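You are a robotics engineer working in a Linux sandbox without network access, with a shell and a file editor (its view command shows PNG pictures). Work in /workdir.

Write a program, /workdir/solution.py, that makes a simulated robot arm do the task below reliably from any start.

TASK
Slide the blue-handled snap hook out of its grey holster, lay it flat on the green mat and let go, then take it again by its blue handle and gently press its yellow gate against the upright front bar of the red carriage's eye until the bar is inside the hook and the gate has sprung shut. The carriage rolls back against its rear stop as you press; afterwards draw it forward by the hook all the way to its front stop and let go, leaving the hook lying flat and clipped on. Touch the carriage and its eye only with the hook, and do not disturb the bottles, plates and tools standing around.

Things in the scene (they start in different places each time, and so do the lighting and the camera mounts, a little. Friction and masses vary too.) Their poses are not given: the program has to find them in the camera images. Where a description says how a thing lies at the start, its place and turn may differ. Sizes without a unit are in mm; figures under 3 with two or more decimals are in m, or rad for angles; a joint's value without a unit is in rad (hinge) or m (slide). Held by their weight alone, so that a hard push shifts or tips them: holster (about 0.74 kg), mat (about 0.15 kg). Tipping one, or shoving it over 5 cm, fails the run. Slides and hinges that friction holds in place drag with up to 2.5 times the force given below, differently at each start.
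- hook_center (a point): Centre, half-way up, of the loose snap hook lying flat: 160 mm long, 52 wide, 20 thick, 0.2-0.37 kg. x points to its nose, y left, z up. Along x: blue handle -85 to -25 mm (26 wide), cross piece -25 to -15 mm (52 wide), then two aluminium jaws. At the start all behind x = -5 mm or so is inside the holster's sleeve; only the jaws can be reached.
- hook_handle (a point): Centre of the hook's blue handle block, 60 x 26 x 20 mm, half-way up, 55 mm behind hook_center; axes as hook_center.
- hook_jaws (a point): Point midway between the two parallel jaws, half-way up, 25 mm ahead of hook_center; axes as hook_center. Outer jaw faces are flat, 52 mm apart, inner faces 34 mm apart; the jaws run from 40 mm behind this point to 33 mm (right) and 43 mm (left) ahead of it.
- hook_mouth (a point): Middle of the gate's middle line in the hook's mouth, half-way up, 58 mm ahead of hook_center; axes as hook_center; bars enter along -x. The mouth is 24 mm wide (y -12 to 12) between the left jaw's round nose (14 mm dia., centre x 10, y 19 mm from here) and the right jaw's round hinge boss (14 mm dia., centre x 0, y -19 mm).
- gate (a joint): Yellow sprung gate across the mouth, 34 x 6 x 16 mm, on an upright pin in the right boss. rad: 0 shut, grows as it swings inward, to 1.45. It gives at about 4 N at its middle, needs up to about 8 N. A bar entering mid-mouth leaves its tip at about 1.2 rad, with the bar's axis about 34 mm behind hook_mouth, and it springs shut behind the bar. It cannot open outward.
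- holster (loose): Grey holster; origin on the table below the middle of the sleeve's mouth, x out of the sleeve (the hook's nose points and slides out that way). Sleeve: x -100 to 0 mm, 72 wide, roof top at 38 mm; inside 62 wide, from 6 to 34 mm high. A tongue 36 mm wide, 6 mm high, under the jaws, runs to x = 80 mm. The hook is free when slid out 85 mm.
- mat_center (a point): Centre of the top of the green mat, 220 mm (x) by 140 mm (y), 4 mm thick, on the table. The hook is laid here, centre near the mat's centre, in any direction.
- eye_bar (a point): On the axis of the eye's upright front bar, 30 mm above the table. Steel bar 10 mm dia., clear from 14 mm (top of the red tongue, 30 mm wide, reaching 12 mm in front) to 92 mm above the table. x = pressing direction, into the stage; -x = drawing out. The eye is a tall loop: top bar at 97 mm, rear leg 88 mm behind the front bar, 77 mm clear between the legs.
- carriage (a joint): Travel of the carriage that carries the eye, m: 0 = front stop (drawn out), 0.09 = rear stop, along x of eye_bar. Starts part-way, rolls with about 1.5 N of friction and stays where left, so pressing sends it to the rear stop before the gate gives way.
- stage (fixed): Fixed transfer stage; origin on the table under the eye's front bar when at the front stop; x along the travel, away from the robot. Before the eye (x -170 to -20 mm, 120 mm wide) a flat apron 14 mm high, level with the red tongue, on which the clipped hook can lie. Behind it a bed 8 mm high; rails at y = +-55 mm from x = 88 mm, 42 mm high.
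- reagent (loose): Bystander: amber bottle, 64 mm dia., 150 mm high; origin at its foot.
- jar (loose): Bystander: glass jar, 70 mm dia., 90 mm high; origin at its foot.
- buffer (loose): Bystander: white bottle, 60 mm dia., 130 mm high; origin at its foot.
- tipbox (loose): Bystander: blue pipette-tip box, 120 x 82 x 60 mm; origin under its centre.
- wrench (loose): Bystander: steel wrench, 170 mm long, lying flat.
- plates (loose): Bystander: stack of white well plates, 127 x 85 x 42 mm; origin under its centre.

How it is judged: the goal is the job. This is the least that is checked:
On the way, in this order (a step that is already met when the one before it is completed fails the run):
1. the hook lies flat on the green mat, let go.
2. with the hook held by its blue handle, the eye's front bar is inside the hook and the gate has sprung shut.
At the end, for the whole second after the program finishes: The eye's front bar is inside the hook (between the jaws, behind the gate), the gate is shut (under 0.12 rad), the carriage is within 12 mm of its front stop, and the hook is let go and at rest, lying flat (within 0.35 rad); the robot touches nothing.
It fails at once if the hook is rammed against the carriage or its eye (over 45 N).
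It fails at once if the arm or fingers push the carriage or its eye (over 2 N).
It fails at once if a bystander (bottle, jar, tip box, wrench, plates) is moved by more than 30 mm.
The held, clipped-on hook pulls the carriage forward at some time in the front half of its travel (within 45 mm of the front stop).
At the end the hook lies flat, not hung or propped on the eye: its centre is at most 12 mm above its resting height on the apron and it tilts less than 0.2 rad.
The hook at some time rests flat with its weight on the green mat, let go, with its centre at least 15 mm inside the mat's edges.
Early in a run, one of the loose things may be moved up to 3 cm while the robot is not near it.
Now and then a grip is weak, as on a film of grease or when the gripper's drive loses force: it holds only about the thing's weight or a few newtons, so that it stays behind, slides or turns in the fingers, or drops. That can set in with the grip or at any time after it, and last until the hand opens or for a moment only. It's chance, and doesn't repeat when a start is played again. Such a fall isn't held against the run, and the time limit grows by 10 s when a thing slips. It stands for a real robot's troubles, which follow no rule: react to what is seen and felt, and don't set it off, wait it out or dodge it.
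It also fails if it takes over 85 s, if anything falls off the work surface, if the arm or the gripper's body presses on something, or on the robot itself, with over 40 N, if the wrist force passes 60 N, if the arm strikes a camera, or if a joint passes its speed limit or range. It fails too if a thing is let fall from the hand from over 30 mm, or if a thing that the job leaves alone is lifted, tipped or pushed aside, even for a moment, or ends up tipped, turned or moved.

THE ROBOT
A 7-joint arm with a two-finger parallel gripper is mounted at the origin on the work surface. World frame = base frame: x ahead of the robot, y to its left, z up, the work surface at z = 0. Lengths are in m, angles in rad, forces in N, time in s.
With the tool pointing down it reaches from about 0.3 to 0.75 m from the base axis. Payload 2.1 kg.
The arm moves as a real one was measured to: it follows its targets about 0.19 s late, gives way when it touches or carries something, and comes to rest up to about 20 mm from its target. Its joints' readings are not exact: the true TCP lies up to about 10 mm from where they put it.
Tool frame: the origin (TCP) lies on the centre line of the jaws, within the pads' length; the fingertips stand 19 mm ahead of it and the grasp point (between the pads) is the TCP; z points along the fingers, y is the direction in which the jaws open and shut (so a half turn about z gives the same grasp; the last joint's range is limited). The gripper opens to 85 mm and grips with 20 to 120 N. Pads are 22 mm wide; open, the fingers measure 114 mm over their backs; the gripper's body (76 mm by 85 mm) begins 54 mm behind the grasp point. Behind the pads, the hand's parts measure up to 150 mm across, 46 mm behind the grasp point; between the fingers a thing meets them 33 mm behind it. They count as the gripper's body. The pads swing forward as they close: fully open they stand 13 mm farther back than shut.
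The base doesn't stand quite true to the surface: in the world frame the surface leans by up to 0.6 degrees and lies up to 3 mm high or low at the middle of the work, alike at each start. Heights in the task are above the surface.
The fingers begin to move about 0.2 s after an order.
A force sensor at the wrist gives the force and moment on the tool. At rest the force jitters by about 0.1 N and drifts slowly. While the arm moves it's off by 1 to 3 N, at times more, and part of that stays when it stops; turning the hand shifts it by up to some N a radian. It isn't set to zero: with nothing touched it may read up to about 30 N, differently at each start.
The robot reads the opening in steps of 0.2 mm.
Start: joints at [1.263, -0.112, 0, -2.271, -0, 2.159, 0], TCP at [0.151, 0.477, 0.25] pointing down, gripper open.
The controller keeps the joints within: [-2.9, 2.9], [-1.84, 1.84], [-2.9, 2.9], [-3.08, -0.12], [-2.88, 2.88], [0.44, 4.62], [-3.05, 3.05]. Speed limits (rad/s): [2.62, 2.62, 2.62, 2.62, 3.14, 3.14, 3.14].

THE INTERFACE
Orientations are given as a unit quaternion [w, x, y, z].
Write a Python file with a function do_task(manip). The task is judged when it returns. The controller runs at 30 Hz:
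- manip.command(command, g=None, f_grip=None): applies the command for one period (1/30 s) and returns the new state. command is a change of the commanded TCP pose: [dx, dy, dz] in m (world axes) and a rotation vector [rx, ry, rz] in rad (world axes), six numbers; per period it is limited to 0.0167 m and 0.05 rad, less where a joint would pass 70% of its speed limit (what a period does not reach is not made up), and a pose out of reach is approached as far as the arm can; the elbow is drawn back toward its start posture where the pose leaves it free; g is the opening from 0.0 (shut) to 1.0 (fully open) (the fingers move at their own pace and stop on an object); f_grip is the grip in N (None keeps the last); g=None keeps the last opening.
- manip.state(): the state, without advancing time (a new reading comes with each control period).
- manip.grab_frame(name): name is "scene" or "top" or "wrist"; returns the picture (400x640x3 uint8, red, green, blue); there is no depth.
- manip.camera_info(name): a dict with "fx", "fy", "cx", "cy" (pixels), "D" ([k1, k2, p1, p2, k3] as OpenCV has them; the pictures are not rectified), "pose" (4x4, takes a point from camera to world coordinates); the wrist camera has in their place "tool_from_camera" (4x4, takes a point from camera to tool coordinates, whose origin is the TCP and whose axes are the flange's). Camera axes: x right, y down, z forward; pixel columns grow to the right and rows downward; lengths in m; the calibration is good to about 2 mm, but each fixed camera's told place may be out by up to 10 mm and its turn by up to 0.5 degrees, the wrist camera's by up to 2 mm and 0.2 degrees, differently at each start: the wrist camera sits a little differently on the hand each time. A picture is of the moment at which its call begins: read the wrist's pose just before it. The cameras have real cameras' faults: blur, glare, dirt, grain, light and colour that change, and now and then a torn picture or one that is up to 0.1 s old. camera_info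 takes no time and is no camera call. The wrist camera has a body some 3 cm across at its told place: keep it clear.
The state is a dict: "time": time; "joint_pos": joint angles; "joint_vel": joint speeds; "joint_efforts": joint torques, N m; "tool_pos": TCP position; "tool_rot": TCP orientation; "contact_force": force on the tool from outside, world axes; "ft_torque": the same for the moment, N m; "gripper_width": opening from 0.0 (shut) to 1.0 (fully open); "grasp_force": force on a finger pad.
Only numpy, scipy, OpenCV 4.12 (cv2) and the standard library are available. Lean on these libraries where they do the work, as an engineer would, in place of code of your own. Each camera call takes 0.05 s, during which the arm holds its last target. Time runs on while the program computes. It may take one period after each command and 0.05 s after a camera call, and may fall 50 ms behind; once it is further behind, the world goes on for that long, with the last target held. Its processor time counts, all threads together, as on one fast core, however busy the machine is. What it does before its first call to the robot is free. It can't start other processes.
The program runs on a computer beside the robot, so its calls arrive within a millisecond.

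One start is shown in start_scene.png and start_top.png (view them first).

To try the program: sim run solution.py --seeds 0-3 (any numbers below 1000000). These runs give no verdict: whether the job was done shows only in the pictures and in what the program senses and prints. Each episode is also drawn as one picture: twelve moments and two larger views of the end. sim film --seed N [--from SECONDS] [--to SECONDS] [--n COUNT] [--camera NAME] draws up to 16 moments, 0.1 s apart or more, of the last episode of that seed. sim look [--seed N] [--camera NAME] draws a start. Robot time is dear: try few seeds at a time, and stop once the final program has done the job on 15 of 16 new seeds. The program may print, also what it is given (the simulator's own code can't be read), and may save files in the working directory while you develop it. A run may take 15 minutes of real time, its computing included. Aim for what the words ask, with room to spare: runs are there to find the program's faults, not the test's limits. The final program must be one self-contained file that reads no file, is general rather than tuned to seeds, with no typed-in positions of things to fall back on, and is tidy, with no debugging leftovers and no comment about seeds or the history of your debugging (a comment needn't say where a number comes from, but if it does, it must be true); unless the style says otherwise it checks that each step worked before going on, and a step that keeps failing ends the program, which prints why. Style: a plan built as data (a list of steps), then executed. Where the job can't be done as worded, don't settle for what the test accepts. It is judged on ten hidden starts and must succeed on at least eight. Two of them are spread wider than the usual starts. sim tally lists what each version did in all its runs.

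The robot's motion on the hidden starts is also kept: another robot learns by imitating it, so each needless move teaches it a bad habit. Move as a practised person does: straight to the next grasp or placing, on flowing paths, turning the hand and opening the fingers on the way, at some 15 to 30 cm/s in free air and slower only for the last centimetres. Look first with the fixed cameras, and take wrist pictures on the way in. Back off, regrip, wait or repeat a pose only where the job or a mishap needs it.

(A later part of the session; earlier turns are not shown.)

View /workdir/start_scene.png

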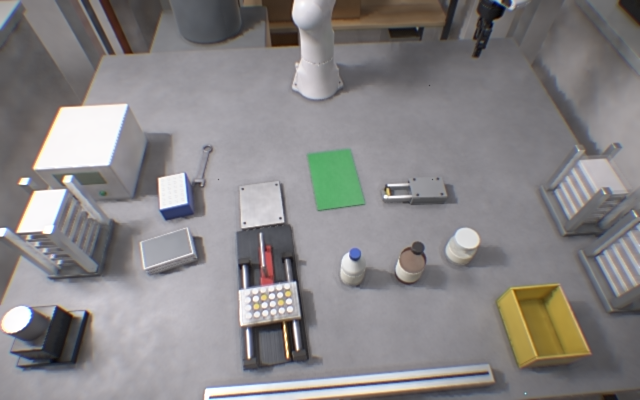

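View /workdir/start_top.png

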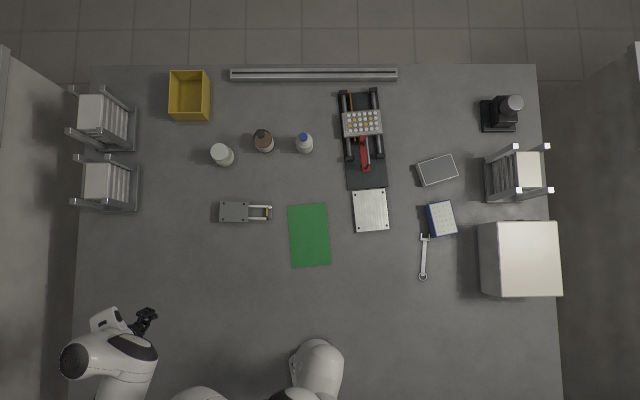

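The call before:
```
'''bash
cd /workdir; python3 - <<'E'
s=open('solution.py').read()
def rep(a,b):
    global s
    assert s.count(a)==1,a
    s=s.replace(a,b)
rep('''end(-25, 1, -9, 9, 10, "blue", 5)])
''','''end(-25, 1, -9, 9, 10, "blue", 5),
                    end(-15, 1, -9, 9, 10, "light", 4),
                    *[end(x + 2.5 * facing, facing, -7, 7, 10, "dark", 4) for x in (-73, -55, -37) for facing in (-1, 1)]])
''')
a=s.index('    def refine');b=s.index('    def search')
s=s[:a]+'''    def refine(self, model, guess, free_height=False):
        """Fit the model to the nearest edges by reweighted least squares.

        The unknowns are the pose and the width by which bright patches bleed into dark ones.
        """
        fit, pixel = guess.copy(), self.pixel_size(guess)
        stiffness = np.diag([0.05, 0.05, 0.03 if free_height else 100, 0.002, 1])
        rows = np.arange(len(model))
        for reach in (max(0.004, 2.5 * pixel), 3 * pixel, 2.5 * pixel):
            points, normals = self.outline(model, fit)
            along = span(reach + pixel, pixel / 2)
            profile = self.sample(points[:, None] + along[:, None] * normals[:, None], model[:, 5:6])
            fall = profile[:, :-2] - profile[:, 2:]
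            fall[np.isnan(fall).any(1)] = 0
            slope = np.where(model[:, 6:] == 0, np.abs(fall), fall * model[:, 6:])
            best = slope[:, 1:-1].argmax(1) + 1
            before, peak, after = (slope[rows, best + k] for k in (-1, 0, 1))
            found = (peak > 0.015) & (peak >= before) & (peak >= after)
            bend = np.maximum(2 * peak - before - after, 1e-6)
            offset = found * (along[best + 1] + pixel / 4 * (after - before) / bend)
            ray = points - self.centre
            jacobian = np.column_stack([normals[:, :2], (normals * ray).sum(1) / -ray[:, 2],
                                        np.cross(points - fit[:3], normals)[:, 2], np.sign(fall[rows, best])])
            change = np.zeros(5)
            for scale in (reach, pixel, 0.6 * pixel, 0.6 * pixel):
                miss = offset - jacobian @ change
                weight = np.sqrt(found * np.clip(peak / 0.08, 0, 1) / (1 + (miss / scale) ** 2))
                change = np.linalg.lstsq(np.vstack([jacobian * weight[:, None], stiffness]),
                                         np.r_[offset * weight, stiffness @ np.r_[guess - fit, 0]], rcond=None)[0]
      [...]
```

```text
seed 3: ran (24.52 s, 1.16 s of it while the program computed)
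  peaks (forces smoothed over 0.04 s; joint_speed as a share of its limit): {'wrist_N': 14.62, 'joint_speed': 0.46}
  printed:
    [0.0 survey] [0.8 take by jaws] [5.3 lay on mat] [9.8 take by handle] [12.3 clip on] [17.4 draw forward] [20.2 lay on apron] [21.7 withdraw] Done: the hook lies clipped on, with the carriage at its front stop.
    TAG 37330918
seed 3 drawn, picture: /workdir/pics/film_30_3.png
1 run
0.84 take by  0 [151.4 476.3 248.3] e [ 0. -0.  0.] [-0.2  0.1 -0. ] F [0. 0. 0.] w85.1 g0
1.01 take by  0 [151.4 476.3 248.3] e [0. 0. 0.] [-0.2  0.1  0. ] F [-0.1 -0.  -0. ] w85.1 g0
1.18 take by  0 [153.5 474.2 246.6] e [-0.5  0.4 -0.4] [-0.4  0.1 -0.9] F [ 0.2  0.5 -0. ] w78.0 g0
1.34 take by  0 [166.4 465.4 238.3] e [-1.3  4.6 -2. ] [-0.5  0.3 -1.4] F [0.3 0.7 0.4] w78.0 g0
1.51 take by  0 [186.9 449.1 227.4] e [ 1.9  4.7 -4.4] [-0.5  0.5 -1.1] F [ 1.  -0.8 -0.2] w78.0 g0
1.68 take by  0 [205.4 430.  220. ] e [ 3.   2.1 -3.4] [-0.3  0.5 -1.6] F [-0.8 -0.5  0.2] w78.0 g0
1.84 take by  0 [220.  412.2 214.6] e [ 0.3  0.7 -0.3] [ 0.   0.5 -1.9] F [ 0.2 -1.1  0.5] w78.0 g0
2.01 take by  0 [235.6 394.9 207.6] e [-1.5 -0.2  1.1] [ 0.2  0.3 -2. ] F [-0.2 -1.5 -0.1] w78.0 g0
2.17 take by  0 [253.2 377.6 198.7] e [-1.3 -1.   0.8] [ 0.2  0.1 -2. ] F [-1.2  0.   0.4] w78.0 g0
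2.34 take by  0 [270.7 360.1 191.2] e [-1.1 -2.1  1.7] [ 0.2  0.  -2.1] F [ 1.4 -0.9 -0.5] w78.0 g0
2.51 take by  0 [287.3 343.1 184.8] e [-1.8 -2.7  3.8] [ 0.4 -0.1 -2.1] F [-0.  -1.7  1. ] w78.0 g0
2.67 take by  0 [304.2 327.1 176.8] e [-2.2 -2.2  4.2] [ 0.4 -0.1 -2.1] F [ 0.3 -1.  -1.2] w78.0 g0
2.95 take by  1 [333.1 301.3 159.3] e [-2.  -0.9  0.8] [ 0.1 -0.  -0.7] F [ 0.5 -0.8  1. ] w78.0 g0
3.22 take by  1 [357.8 276.3 145.2] e [-3.8 -0.8 -0.4] [-0.  -0.1  2.8] F [-0.5 -1.1  0.2] w78.0 g0
3.43 take by  1 [380.5 252.8 134.9] e [-2.2 -4.2 -0.4] [-0.1 -0.3  1.1] F [ 0.5 -1.8  0. ] w78.0 g0
3.65 take by  2 [405.9 231.6 125.4] e [-0.1 -4.1  0.8] [-0.5 -0.4 -2.1] F [ 0.2 -1.9  0.6] w78.0 g0
3.87 take by  2 [429.8 215.7 114.5] e [-2.2  0.1  0.3] [-0.1 -0.1 -2.5] F [ 0.6 -0.8  1.3] w78.0 g0
4.03 take by  3 [438.9 209.4  98.2] e [ 0.4 -0.4  7.7] [-0.1 -0.1 -1.8] F [ 1.3 -0.5  2. ] w78.0 g0
4.25 take by  4 [439.6 207.9  69.2] e [ 1.2 -1.5  0. ] [-0.4  0.  -2.4] F [ 0.9 -0.3 -0.1] w78.0 g0
4.47 take by  4 [436.5 211.2  46.5] e [-1.   1.9 -2.9] [-0.5  0.1 -2.2] F [ 0.5 -1.2  0.6] w78.0 g0
4.68 take by  4 [436.8 209.9  35.3] e [ 1.1  1.2 -1.1] [-0.3  0.1 -1. ] F [ 0.4 -1.4  0.3] w78.0 g0
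4.85 take by  4 [437.6 208.5  30.9] e [ 2.  -0.4  0.8] [-0.1  0.  -0.6] F [ 0.6 -1.3  0.5] w78.0 g0
5.02 take by  4 [437.  209.4  28.6] e [1.8 0.3 0.5] [-0.   0.  -0.4] F [ 0.1 -0.  -0. ] w78.0 g0
5.18 take by  4 [436.5 210.7  28.1] e [1.4 1.7 0. ] [ 0.1  0.1 -0.3] F [0.4 0.4 0.2] w60.6 g0
5.35 take by  4 [437.6 211.2  29.6] e [2.5 2.2 1.5] [ 0.3 -0.1 -0.3] F [ 0.2  0.7 -0.9] w49.6 g97
5.57 lay on m 0 [437.3 210.9  28.7] e [2.2 1.8 0.7] [ 0.3 -0.  -0.3] F [ 0.4 -0.4  3.8] w49.6 g97
5.73 lay on m 1 [437.3 210.7  28.7] e [2.  2.8 0.3] [ 0.3  0.  -0.3] F [-0.3 -1.3  6.1] w49.6 g98
5.90 lay on m 1 [439.5 206.   28.7] e [ 2.9  5.7 -1.5] [ 0.4  0.  -0.2] F [-1.8 -0.8  4.6] w49.6 g97
6.07 lay on m 1 [441.2 190.5  28.7] e [ 3.7  6.1 -2.9] [ 0.3  0.2 -0. ] F [-2.7 -2.5  5.1] w49.6 g97
6.23 lay on m 1 [441.8 166.6  28.7] e [ 4.2  2.  -3.2] [ 0.3  0.2 -0.2] F [-0.5  0.   3.2] w49.6 g97
6.40 lay on m 2 [440.2 142.4  28.7] e [ 2.6 -2.2 -3.5] [ 0.1  0.2 -0.2] F [-1.3 -0.2  1. ] w49.6 g97
6.57 lay on m 3 [437.1 122.7  29.2] e [-0.5 -2.3 -4.3] [-0.1  0.4 -0.1] F [ 0.1 -0.1 -0.5] w49.6 g97
6.73 lay on m 3 [436.5 107.4  33.5] e [-1.3 -1.7 -8.6] [-0.2  0.2  1.3] F [-0.4  0.2 -3.5] w49.6 g97
6.95 lay on m 3 [443.4  93.5  44.2] e [ 1.6 -1.4 -3.8] [ 0.1 -0.9  1.6] F [ 0.5 -0.  -3.4] w49.6 g96
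7.17 lay on m 3 [445.9  80.1  48.8] e [-1.6 -2.4  0.4] [ 0.2 -0.7  0.8] F [ 0.6  1.4 -2.8] w49.6 g96
7.38 lay on m 4 [447.6  69.   49.3] e [-5.5 -1.1  0.4] [ 0.2 -0.4  1.6] F [ 0.5  0.2 -3.1] w49.6 g96
7.60 lay on m 4 [454.8  58.   53.2] e [-4.   0.2  3.8] [ 0.2 -0.5  2.2] F [ 0.9  0.9 -2.7] w49.6 g96
7.77 lay on m 4 [459.8  49.1  55.4] e [-2.7  2.3  5.5] [ 0.2 -0.5  1.9] F [ 1.1 -0.4 -2.4] w49.6 g96
7.98 lay on m 4 [463.3  38.6  53.2] e [-1.3 -0.2  3. ] [ 0.1 -0.3  1.8] F [ 0.5  0.  -1.9] w49.6 g96
8.20 lay on m 5 [466.5  29.   50.6] e [-0.9  0.5 -0.2] [ 0.1 -0.1  1.8] F [ 0.9 -0.2 -2.7] w49.6 g96
8.42 lay on m 5 [470.1  18.6  51. ] e [ 0.1  0.5 -0.3] [ 0.2 -0.   1.9] F [ 0.7  0.3 -2.1] w49.6 g96
8.63 lay on m 0 [471.1  11.   48.8] e [-0.7 -0.6  1.3] [ 0.1  0.2 -0.2] F [0.  0.  0.2] w49.6 g96
8.80 lay on m 0 [468.6  10.9  42.3] e [-3.2 -0.4  2.6] [-0.   0.9  0.7] F [-0.3  0.6 -0.6] w49.6 g97
8.97 lay on m 0 [468.5  11.7  35.8] e [-3.4  0.4  1. ] [0.  1.1 0.9] F [-0.3  0.3 -1. ] w49.6 g97
9.13 lay on m 0 [470.4  12.   31.3] e [-1.4  0.7 -0.5] [0.1 0.7 0.9] F [ 0.3  0.8 -0.8] w49.6 g97
9.30 lay on m 0 [471.9  12.1  28.9] e [-0.   0.8  0.4] [0.1 0.3 0.9] F [-0.4  0.6 -0.6] w49.6 g97
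9.47 lay on m 0 [473.2  12.2  28.7] e [1.3 0.9 3.6] [ 0.1 -0.   0.9] F [-1.5  1.1  3.1] w49.6 g97
9.63 lay on m 0 [474.1  12.1  28.6] e [ 0.5 -0.1 -0. ] [ 0.1 -0.2 -0. ] F [-1.9  1.4  6.8] w49.6 g98
9.80 lay on m 0 [474.5  12.1  28.7] e [ 0.9 -0.1  0.1] [ 0.1 -0.2 -0. ] F [-0.6  0.7  1.9] w57.9 g0
10.02 take by  0 [476.3  12.1  29.6] e [ 2.7 -0.   1. ] [ 0.1 -0.4 -0. ] F [ 0.3 -0.3  0.2] w78.0 g0
10.23 take by  1 [478.6  12.2  32.2] e [ 4.8 -0.  -5. ] [ 0.1 -0.6 -0. ] F [ 0.1  0.1 -0.2] w78.0 g0
10.45 take by  1 [478.8  11.2  51.6] e [  6.9   0.1 -10.4] [-0.1 -0.2 -0. ] F [-0.1 -0.6 -0.8] w78.0 g0
10.67 take by  3 [460.8   2.6  70.2] e [13.   1.9  1.9] [-0.3 -0.2  0. ] F [1.7 0.1 0.6] w76.6 g0
10.83 take by  3 [426.4 -10.2  69.4] e [10.4  3.   4.3] [-0.4  1.1  0.1] F [ 0.6  0.3 -0.3] w56.1 g0
11.05 take by  4 [400.  -18.7  58.3] e [-7.  -1.5  4.2] [-0.4  0.7  0.2] F [-0.5 -0.5 -0.1] w56.0 g0
11.32 take by  4 [398.1 -18.4  45.3] e [-9.  -1.   9.5] [-0.2 -0.2  0.1] F [0.1 0.2 0. ] w56.0 g0
11.58 take by  4 [401.3 -18.8  27.9] e [-6.8 -1.8  2. ] [-0.1  0.1  0. ] F [-0.   0.2 -0.2] w56.0 g0
11.75 take by  4 [406.3 -18.5  22.1] e [-2.7 -2.4 -0.8] [-0.1  0.2  0. ] F [ 0.4 -0.2 -0.4] w56.0 g6
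11.92 take by  4 [410.2 -17.3  23. ] e [ 0.9 -2.4  0.2] [-0.1 -0.1 -0. ] F [ 2.  -0.3 -1.8] w56.0 g0
12.08 take by  4 [412.8 -16.5  24.2] e [ 3.5 -1.7  1.5] [-0.1 -0.4 -0. ] F [ 0.1 -2.9  3.2] w42.9 g5
12.25 take by  4 [416.5 -16.6  26.3] e [ 7.2 -1.9  3.5] [-0.1 -0.8 -0. ] F [-0.4 -2.7  8.6] w24.6 g85
12.52 clip on 0 [416.5 -16.6  26.3] e [ 7.2 -1.8  3.5] [-0.1 -0.8 -0. ] F [ 1.2 -1.4  4.5] w24.6 g85
12.73 clip on 1 [416.5 -16.6  26.3] e [ 5.9 -1.5 -0.8] [-0.1 -0.8 -0. ] F [ 1.7 -1.8  4.5] w24.6 g85
12.95 clip on 1 [411.9 -18.1  27.6] e [ -3.6   3.2 -14.8] [0.  0.3 0.2] F [ 2.7 -0.8 -2. ] w24.6 g85
13.12 clip on 1 [411.3 -41.3  33.8] e [ -7.7  23.6 -14.1] [0.1 1.  0.4] F [ 2.7  2.  -4.7] w24.6 g85
13.33 clip on 1 [ 416.5 -106.4   45.8] e [-3.3  0.  -3.3] [-0.1  0.4 -0.2] F [ 0.2 -1.1 -5. ] w24.6 g84
13.55 clip on 2 [ 415.  -165.4   56. ] e [-4.7 -4.7  5.2] [-0.2 -0.1 -1.1] F [ 1.9 -1.7 -4.4] w24.6 g84
13.77 clip on 3 [ 417.6 -207.7   57.3] e [-4.5  3.4  5.8] [-0.1 -0.2 -0.6] F [ 0.6 -1.3 -4.4] w24.6 g84
13.98 clip on 3 [ 429.  -238.2   50.8] e [-2.5  3.9  1.2] [-0.1  0.1  0.5] F [ 0.9 -0.6 -4.2] w24.6 g84
14.20 clip on 3 [ 441.1 -247.2   44.4] e [-0.7 -3.  -3.5] [-0.1  0.3  1. ] F [ 0.4  0.1 -4.3] w24.6 g84
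14.42 clip on 0 [ 450.7 -240.6   43.6] e [ 0.5 -2.4 -3. ] [0.1 0.2 1.6] F [-0.   0.   0.1] w24.6 g84
14.58 clip on 0 [ 457.5 -231.4   44.6] e [ 3.5  1.2 -5.3] [ 0.4 -0.   0.3] F [-0.1  0.4  0.3] w24.6 g84
14.80 clip on 0 [ 463.1 -225.9   46.6] e [ 4.   3.4 -4.8] [ 0.4 -0.  -1.8] F [-0.3  0.8  0.4] w24.6 g84
15.02 clip on 1 [ 469.3 -224.9   50.6] e [ 0.3  0.1 -1. ] [ 0.2 -0.1 -0.2] F [-0.3  0.4  0.2] w24.6 g84
15.23 clip on 1 [ 471.1 -225.2   53. ] e [-8.  -4.3  1.2] [0.2 0.4 0.3] F [-3.9 -0.8 -0.1] w24.6 g84
15.45 clip on 1 [ 479.7 -222.7   53.9] e [-8.2 -4.9  1.8] [0.2 0.1 0.9] F [-4.6 -0.8 -0.8] w24.6 g83
15.67 clip on 1 [ 492.1 -217.4   53. ] e [-2.9 -2.6  0.9] [ 0.3 -0.   0.6] F [-3.6 -0.8 -0.5] w24.6 g84
15.83 clip on 1 [ 499.8 -213.9   52.8] e [-2.2 -1.9  0.8] [ 0.2 -0.1  0.4] F [-3.6 -0.7 -0.1] w24.6 g84
16.05 clip on 1 [ 501.5 -213.1   52.1] e [-6.  -3.3  0.1] [0.2 0.5 0.2] F [-7.4 -0.5  1.7] w24.6 g85
16.27 clip on 1 [ 504.4 -212.7   51.9] e [-10.   -5.8  -0.1] [ 0.   0.8 -0.1] F [-10.2  -0.6   1.4] w24.6 g84
16.48 clip on 1 [ 518.4 -210.8   51.7] e [-3.1 -6.7 -0.2] [-0.2  0.2 -0.6] F [-10.1  -2.8   0.3] w24.6 g83
16.70 clip on 1 [ 540.9 -200.8   54.7] e [12.3  0.6  2.8] [-0.4 -1.   0. ] F [-3.9 -3.7  0.7] w24.6 g85
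16.92 clip on 1 [ 549.1 -187.1   53.4] e [13.5 11.6  1.6] [-0.  -1.   0.7] F [ 1.6  0.7 -0. ] w24.6 g87
17.08 clip on 1 [ 548.6 -187.7   52. ] e [5.8 8.4 0.2] [ 0.1 -0.6  0.6] F [ 0.4 -0.4  0.8] w24.6 g87
17.30 clip on 1 [ 549.4 -188.5   51.2] e [ 1.1  5.8 -0.7] [ 0.2 -0.1  0.4] F [0.  0.3 0.1] w24.6 g87
17.57 draw for 1 [ 554.2 -191.1   52.1] e [ 1.5  3.2 -0.2] [ 0.2 -0.1  0.2] F [-0.2  0.2  0.1] w24.6 g87
17.78 draw for 1 [ 553.7 -194.    52. ] e [ 2.2  1.4 -0.4] [ 0.1 -0.1 -0.1] F [0.3 0.1 0.4] w24.6 g87
17.95 draw for 1 [ 550.4 -199.2   51.1] e [10.4  1.1 -1.3] [ 0.1  0.1 -0.9] F [0.2 0.7 0.5] w24.6 g88
18.17 draw for 1 [ 535.5 -206.8   45.4] e [ 6.3 -2.  -7. ] [ 0.2  1.2 -1.4] F [-0.5  0.2  0.5] w24.6 g87
18.38 draw for 1 [ 517.8 -212.6   47.3] e [ 2.6 -1.9 -5. ] [ 0.3  1.1 -0.9] F [0.6 0.8 0.2] w24.6 g87
18.60 draw for 1 [ 508.4 -215.    54.1] e [7.2 1.4 1.8] [-0.2 -0.2 -0.3] F [ 4.6  0.4 -0.2] w24.6 g87
18.82 draw for 1 [ 491.7 -220.7   54.7] e [4.5 1.6 2.4] [-0.1 -0.2 -0. ] F [4.3 0.7 0.3] w24.6 g87
19.03 draw for 1 [ 474.  -228.    53.8] e [ 0.9 -0.1  1.6] [-0.1 -0.   0.1] F [4.3 0.8 1.6] w24.6 g88
19.20 draw for 2 [ 462.6 -232.2   53.8] e [3.7 1.1 1.6] [-0.1 -0.   0.1] F [4.1 0.2 1. ] w24.6 g87
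19.42 draw for 2 [ 448.5 -237.2   52.8] e [ 0.5 -0.   1. ] [-0.1  0.   0.1] F [ 4.  -0.4  1.1] w24.6 g87
19.63 draw for 2 [ 436.9 -240.9   51.7] e [-0.8 -0.1  0.4] [-0.   0.1  0.1] F [3.7 0.  1.1] w24.6 g87
19.85 draw for 2 [ 432.5 -242.2   51.1] e [-0.9  0.1  0.5] [-0.1  0.   0.1] F [ 4.2 -0.   1. ] w24.6 g88
20.07 draw for 2 [ 432.5 -242.4   50.8] e [3.1 1.4 0.9] [-0.2 -0.2  0.2] F [5.5 0.2 0.6] w24.6 g87
20.23 lay on a 0 [ 432.4 -242.7   50.7] e [ 0.  -0.2  0. ] [-0.3 -0.4  0.1] F [9.  0.6 0.5] w24.6 g88
20.40 lay on a 0 [ 432.6 -242.6   50.8] e [0.2 0.  0.1] [-0.3 -0.4  0.1] F [-2.4  0.1  0.1] w24.6 g87
20.57 lay on a 0 [ 432.6 -242.6   50.8] e [-0.2 -0.1  0.7] [-0.3 -0.4  0.1] F [-2.5  0.   0.1] w24.6 g87
20.73 lay on a 0 [ 432.6 -242.5   50.8] e [-1.1 -0.5  3.3] [-0.3 -0.4  0.1] F [-2.9 -0.2  0.1] w24.6 g87
20.90 lay on a 0 [ 432.4 -242.2   50.2] e [-1.4 -0.2  6. ] [-0.3 -0.4  0.1] F [-2.6 -0.6  0.4] w24.6 g86
21.07 lay on a 0 [ 431.6 -240.6   47.5] e [-2.2  1.4  6.5] [-0.1 -0.1  0.2] F [-1.7 -0.4  1.3] w24.6 g87
21.23 lay on a 0 [ 430.9 -239.1   42.3] e [-2.9  2.9  4.7] [0.  0.1 0.3] F [-1.2 -0.7  1.5] w24.6 g87
21.40 lay on a 0 [ 431.3 -239.6   37.8] e [0. 0. 0.] [0.1 0.1 0.3] F [-1.8  0.3  1.3] w24.6 g90
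21.57 lay on a 0 [ 431.3 -239.6   37.8] e [ 0. -0. -0.] [ 0.1  0.1 -0. ] F [-4.6  2.8  8.2] w24.6 g92
21.83 withdraw 0 [ 425.5 -244.3   36.3] e [-5.7 -4.8 -1.6] [ 0.2  0.3 -0.7] F [-0.4 -0.9  0. ] w55.6 g0
22.10 withdraw 0 [ 427.8 -243.5   40.1] e [-3.4 -3.8 -7.8] [ 0.2  0.  -0.4] F [-0.9 -1.3 -0.8] w56.0 g0
22.32 withdraw 0 [ 431.2 -241.8   66.5] e [  0.3  -2.  -13.9] [ 0.4  0.  -0.1] F [-0.9 -1.  -2.6] w56.0 g0
22.48 withdraw 0 [ 433.9 -242.1  106.2] e [ 3.3 -2.1 -8.3] [ 0.4 -0.3  0. ] F [-1.4 -1.3 -0.3] w56.0 g0
22.70 withdraw 0 [ 431.4 -240.2  150.2] e [ 1.  -0.2  7.3] [ 0.2 -0.7  0.4] F [-0.6 -1.5  1.4] w56.0 g0
22.97 withdraw 0 [ 428.4 -239.   162.4] e [-1.8  1.1  5. ] [ 0.1 -0.5  0.7] F [-0.8 -0.9 -0.3] w56.0 g0
3.33 holster [439.3 239.3   4.8 -90.6] [363.9 269.7 142.1 -52.7]
3.33 hook [438.4 230.1  20.8 -90.4] [363.9 269.7 142.1 -52.7]
3.58 holster [441.4 232.9   1.8 -93.1] [391.8 242.6 130.4 -67.8]
3.58 hook [440.3 223.2  17.8 -92. ] [391.8 242.6 130.4 -67.8]
3.83 holster [437.2 237.2   4.2 -90.6] [421.2 221.1 119.5 -84.2]
3.83 hook [435.7 228.7  20.2 -89.8] [421.2 221.1 119.5 -84.2]
4.08 holster [436.2 237.1   3.3 -90.3] [438.9 209.4  98.2 -92.3]
4.08 hook [435.5 227.6  19.3 -90.3] [438.9 209.4  98.2 -92.3]
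4.33 holster [435.5 237.9   3.1 -90.1] [439.2 208.5  65.1 -93.1]
4.33 hook [435.  228.   19.1 -89.8] [439.2 208.5  65.1 -93.1]
4.58 holster [435.1 238.4   3.1 -90.1] [436.2 211.4  42.  -92.2]
4.58 hook [434.5 228.6  19.1 -89.7] [436.2 211.4  42.  -92.2]
9.88 hook [456.4   3.7  12.8  22.8] [474.8  12.1  28.8  22.5]
10.13 hook [456.4   3.9  14.2  22.8] [476.6  12.2  29.7  22.5]
10.38 hook [456.6   3.5  14.1  22.8] [479.1  11.9  38.4  22.5]
10.63 hook [457.    3.7  19.   23. ] [472.5   7.5  65.8  22.5]
10.88 hook [458.6   4.6  10.1  23.1] [426.4 -10.2  69.4  22.8]
11.18 hook [459.5   6.6  10.8  23.4] [398.6 -18.6  56.6  23. ]
11.45 hook [458.9   7.5  12.1  23.6] [398.3 -18.5  43.2  23.1]
13.17 stage [ 537.  -215.7   -3.9   11.7] [411.3 -41.3  33.8  23.6]
13.42 stage [ 535.5 -232.2   -4.    12.9] [ 416.7 -116.6   47.5   22.6]
13.92 stage [ 529.4 -198.8    2.2   23.3] [ 422.1 -223.6   54.8   15.2]
14.17 stage [ 528.6 -199.2    1.9   23.2] [ 436.7 -246.1   46.3   13.2]
14.38 stage [ 528.5 -199.5    2.3   23.2] [ 447.2 -244.6   43.2   13.7]
14.63 stage [ 529.  -200.4    2.5   23. ] [ 457.5 -231.4   44.6   17.1]
14.88 stage [ 529.3 -200.7    2.7   22.9] [ 463.9 -225.8   47.1   21.7]
15.13 stage [ 529.2 -201.1    2.3   22.9] [ 470.4 -224.8   51.6   23.2]
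15.38 stage [ 529.3 -201.1    2.1   22.9] [ 473.7 -224.6   53.6   23.7]
15.63 stage [ 529.2 -201.5    2.2   23. ] [ 487.4 -219.5   53.3   23.8]
15.88 stage [ 529.  -202.1    2.1   23. ] [ 499.8 -213.9   52.8   23.4]
16.13 stage [ 529.  -202.2    2.2   23. ] [ 501.5 -213.1   52.1   23.2]
16.38 stage [ 530.  -202.5    2.4   22.7] [ 507.2 -212.4   51.6   22.7]
16.63 stage [ 530.  -202.2    2.    23.2] [ 529.1 -207.4   53.1   22.6]
16.88 stage [ 529.9 -204.     2.9   22.6] [ 548.1 -189.5   54.4   23.9]
17.13 stage [ 530.  -204.1    2.8   22.6] [ 548.6 -187.7   52.    23.6]
17.38 stage [ 529.9 -204.2    2.8   22.6] [ 550.  -188.8   51.2   23.2]
17.50 stage [ 530.2 -204.1    2.7   22.7] [ 552.5 -189.8   51.7   23. ]
17.75 stage [ 530.1 -204.1    2.7   22.7] [ 554.3 -192.6   52.1   22.7]
18.00 stage [ 529.8 -203.8    2.8   22.8] [ 550.4 -199.2   51.1   22.1]
18.25 stage [ 529.9 -202.9    2.7   23. ] [ 532.6 -207.7   44.9   21.6]
18.50 stage [ 528.6 -202.8    1.8   23. ] [ 515.3 -213.8   49.7   22.3]
18.75 stage [ 528.9 -202.4    2.3   22.8] [ 501.6 -216.7   55.2   22.8]
19.00 stage [ 528.6 -201.7    2.    22.9] [ 480.4 -225.4   54.    23. ]
19.25 stage [ 528.6 -200.7    1.8   23. ] [ 462.6 -232.2   53.8   23. ]
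19.50 stage [ 528.7 -200.     1.7   23. ] [ 446.4 -237.9   52.6   23. ]
19.75 stage [ 528.7 -199.3    1.3   23.1] [ 434.8 -241.4   51.4   22.9]
20.00 stage [ 528.8 -199.3    1.4   23.1] [ 432.5 -242.2   51.    23. ]
21.80 hook [ 481.9 -212.    22.6   31.2] [ 429.1 -240.9   37.1   23.2]
22.07 hook [ 482.9 -212.5   21.9   29.2] [ 425.1 -245.    36.3   22.8]
22.28 hook [ 482.1 -213.1   22.3   29.6] [ 430.  -242.2   51.4   23.2]
22.53 hook [ 482.  -216.    19.7   28.3] [ 433.9 -242.1  106.2   23.4]
22.78 hook [ 480.  -216.8   29.2   28.6] [ 430.7 -239.9  154.4   23.8]
23.05 hook [ 481.  -218.1   20.8   28.5] [ 428.2 -239.   162.2   24.1]
6.77 0.89 [19.9  1.9 14.5  0. ] [16.9  0.  10.5  0. ] -0.1
7.02 0.89 [19.8  1.7 14.9  0. ] [16.9  0.  10.5  0. ] -0.3
7.27 0.89 [19.8  1.6 14.9  0. ] [16.9  0.  10.5  0. ] -0.8
7.52 0.89 [19.9  1.6 15.2  0. ] [19.8  0.  10.5  0. ] 0.3
7.77 0.89 [20.   1.6 15.6  0. ] [19.8  0.  10.5  0. ] 0.4
8.02 0.89 [20.   1.9 15.7  0. ] [19.9  0.  10.5  0. ] 0.4
8.27 0.89 [20.1  2.  15.7  0. ] [20.   0.  10.5  0. ] 0.2
8.52 0.86 [20.1  1.9 16.2  0. ] [20.   0.  10.5  0. ] 0.3
12.35 0.55 [-56.7   2.9  13.9   0. ] [-48.1   0.   15.6   0. ] 8.5
12.62 0.55 [-56.8   2.9  14.    0. ] [-48.1   0.   15.6   0. ] 8.5
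12.87 0.56 [-56.9   2.9  14.2   0. ] [-48.1   0.   15.6   0. ] 8.4
13.12 0.59 [-58.2   2.9  16.3   0. ] [-56.8   0.   15.6   0. ] 6.5
13.37 0.56 [-57.6   2.8  15.5   0. ] [-56.9   0.   15.6   0. ] 7.0
13.62 0.55 [-56.9   2.5  14.3   0. ] [-57.6   0.   15.6   0. ] 7.6
13.87 0.55 [-57.6   2.6  15.6   0. ] [-57.6   0.   15.6   0. ] 6.9
14.12 0.55 [-58.    2.8  16.    0. ] [-57.6   0.   15.6   0. ] 6.7
14.33 0.55 [-57.9   2.7  15.8   0. ] [-57.6   0.   15.6   0. ] 6.9
14.58 0.56 [-57.7   2.6  15.5   0. ] [-57.9   0.   15.6   0. ] 6.7
14.83 0.56 [-56.8   2.9  14.1   0. ] [-57.9   0.   15.6   0. ] 6.7
15.08 0.56 [-57.3   2.4  15.    0. ] [-57.7   0.   15.6   0. ] 6.8
15.33 0.57 [-58.    2.6  16.    0. ] [-57.3   0.   15.6   0. ] 6.8
15.58 0.57 [-57.5   2.6  15.3   0. ] [-57.3   0.   15.6   0. ] 7.1
15.83 0.56 [-57.1   2.5  14.7   0. ] [-57.5   0.   15.6   0. ] 6.8
16.08 0.57 [-57.5   2.6  15.7   0. ] [-57.5   0.   15.6   0. ] 6.5
16.33 0.55 [-57.9   2.8  16.    0. ] [-57.5   0.   15.6   0. ] 6.3
16.58 0.55 [-57.2   2.7  14.8   0. ] [-57.5   0.   15.6   0. ] 5.3
16.83 0.57 [-55.2   1.6  11.8   0. ] [-57.5   0.   15.6   0. ] 4.7
17.08 0.56 [-56.3   2.7  13.3   0. ] [-57.2   0.   15.6   0. ] 5.6
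17.33 0.57 [-56.7   2.2  14.1   0. ] [-56.3   0.   15.6   0. ] 4.5
17.45 0.57 [-56.7   2.2  14.2   0. ] [-56.3   0.   15.6   0. ] 4.7
17.70 0.55 [-57.2   2.8  14.9   0. ] [-56.7   0.   15.6   0. ] 5.3
17.95 0.50 [-57.5   3.   15.2   0. ] [-56.7   0.   15.6   0. ] 5.3
18.20 0.58 [-58.3   3.1  16.5   0. ] [-57.2   0.   15.6   0. ] 5.1
18.45 0.55 [-57.9   2.9  15.8   0. ] [-57.5   0.   15.6   0. ] 6.5
18.70 0.55 [-57.3   2.7  14.8   0. ] [-57.9   0.   15.6   0. ] 7.5
18.95 0.56 [-56.7   3.   13.7   0. ] [-57.9   0.   15.6   0. ] 6.9
19.20 0.56 [-57.2   2.8  14.7   0. ] [-57.3   0.   15.6   0. ] 7.8
19.45 0.56 [-57.2   2.8  14.5   0. ] [-57.2   0.   15.6   0. ] 8.0
19.70 0.54 [-57.3   2.5  14.8   0. ] [-57.2   0.   15.6   0. ] 7.4
19.95 0.54 [-57.2   2.6  14.6   0. ] [-57.2   0.   15.6   0. ] 7.7
23.13 0.00 [ 50.2  -7.4 -19.5 -95. ] [-1.  0.] 0.0
```

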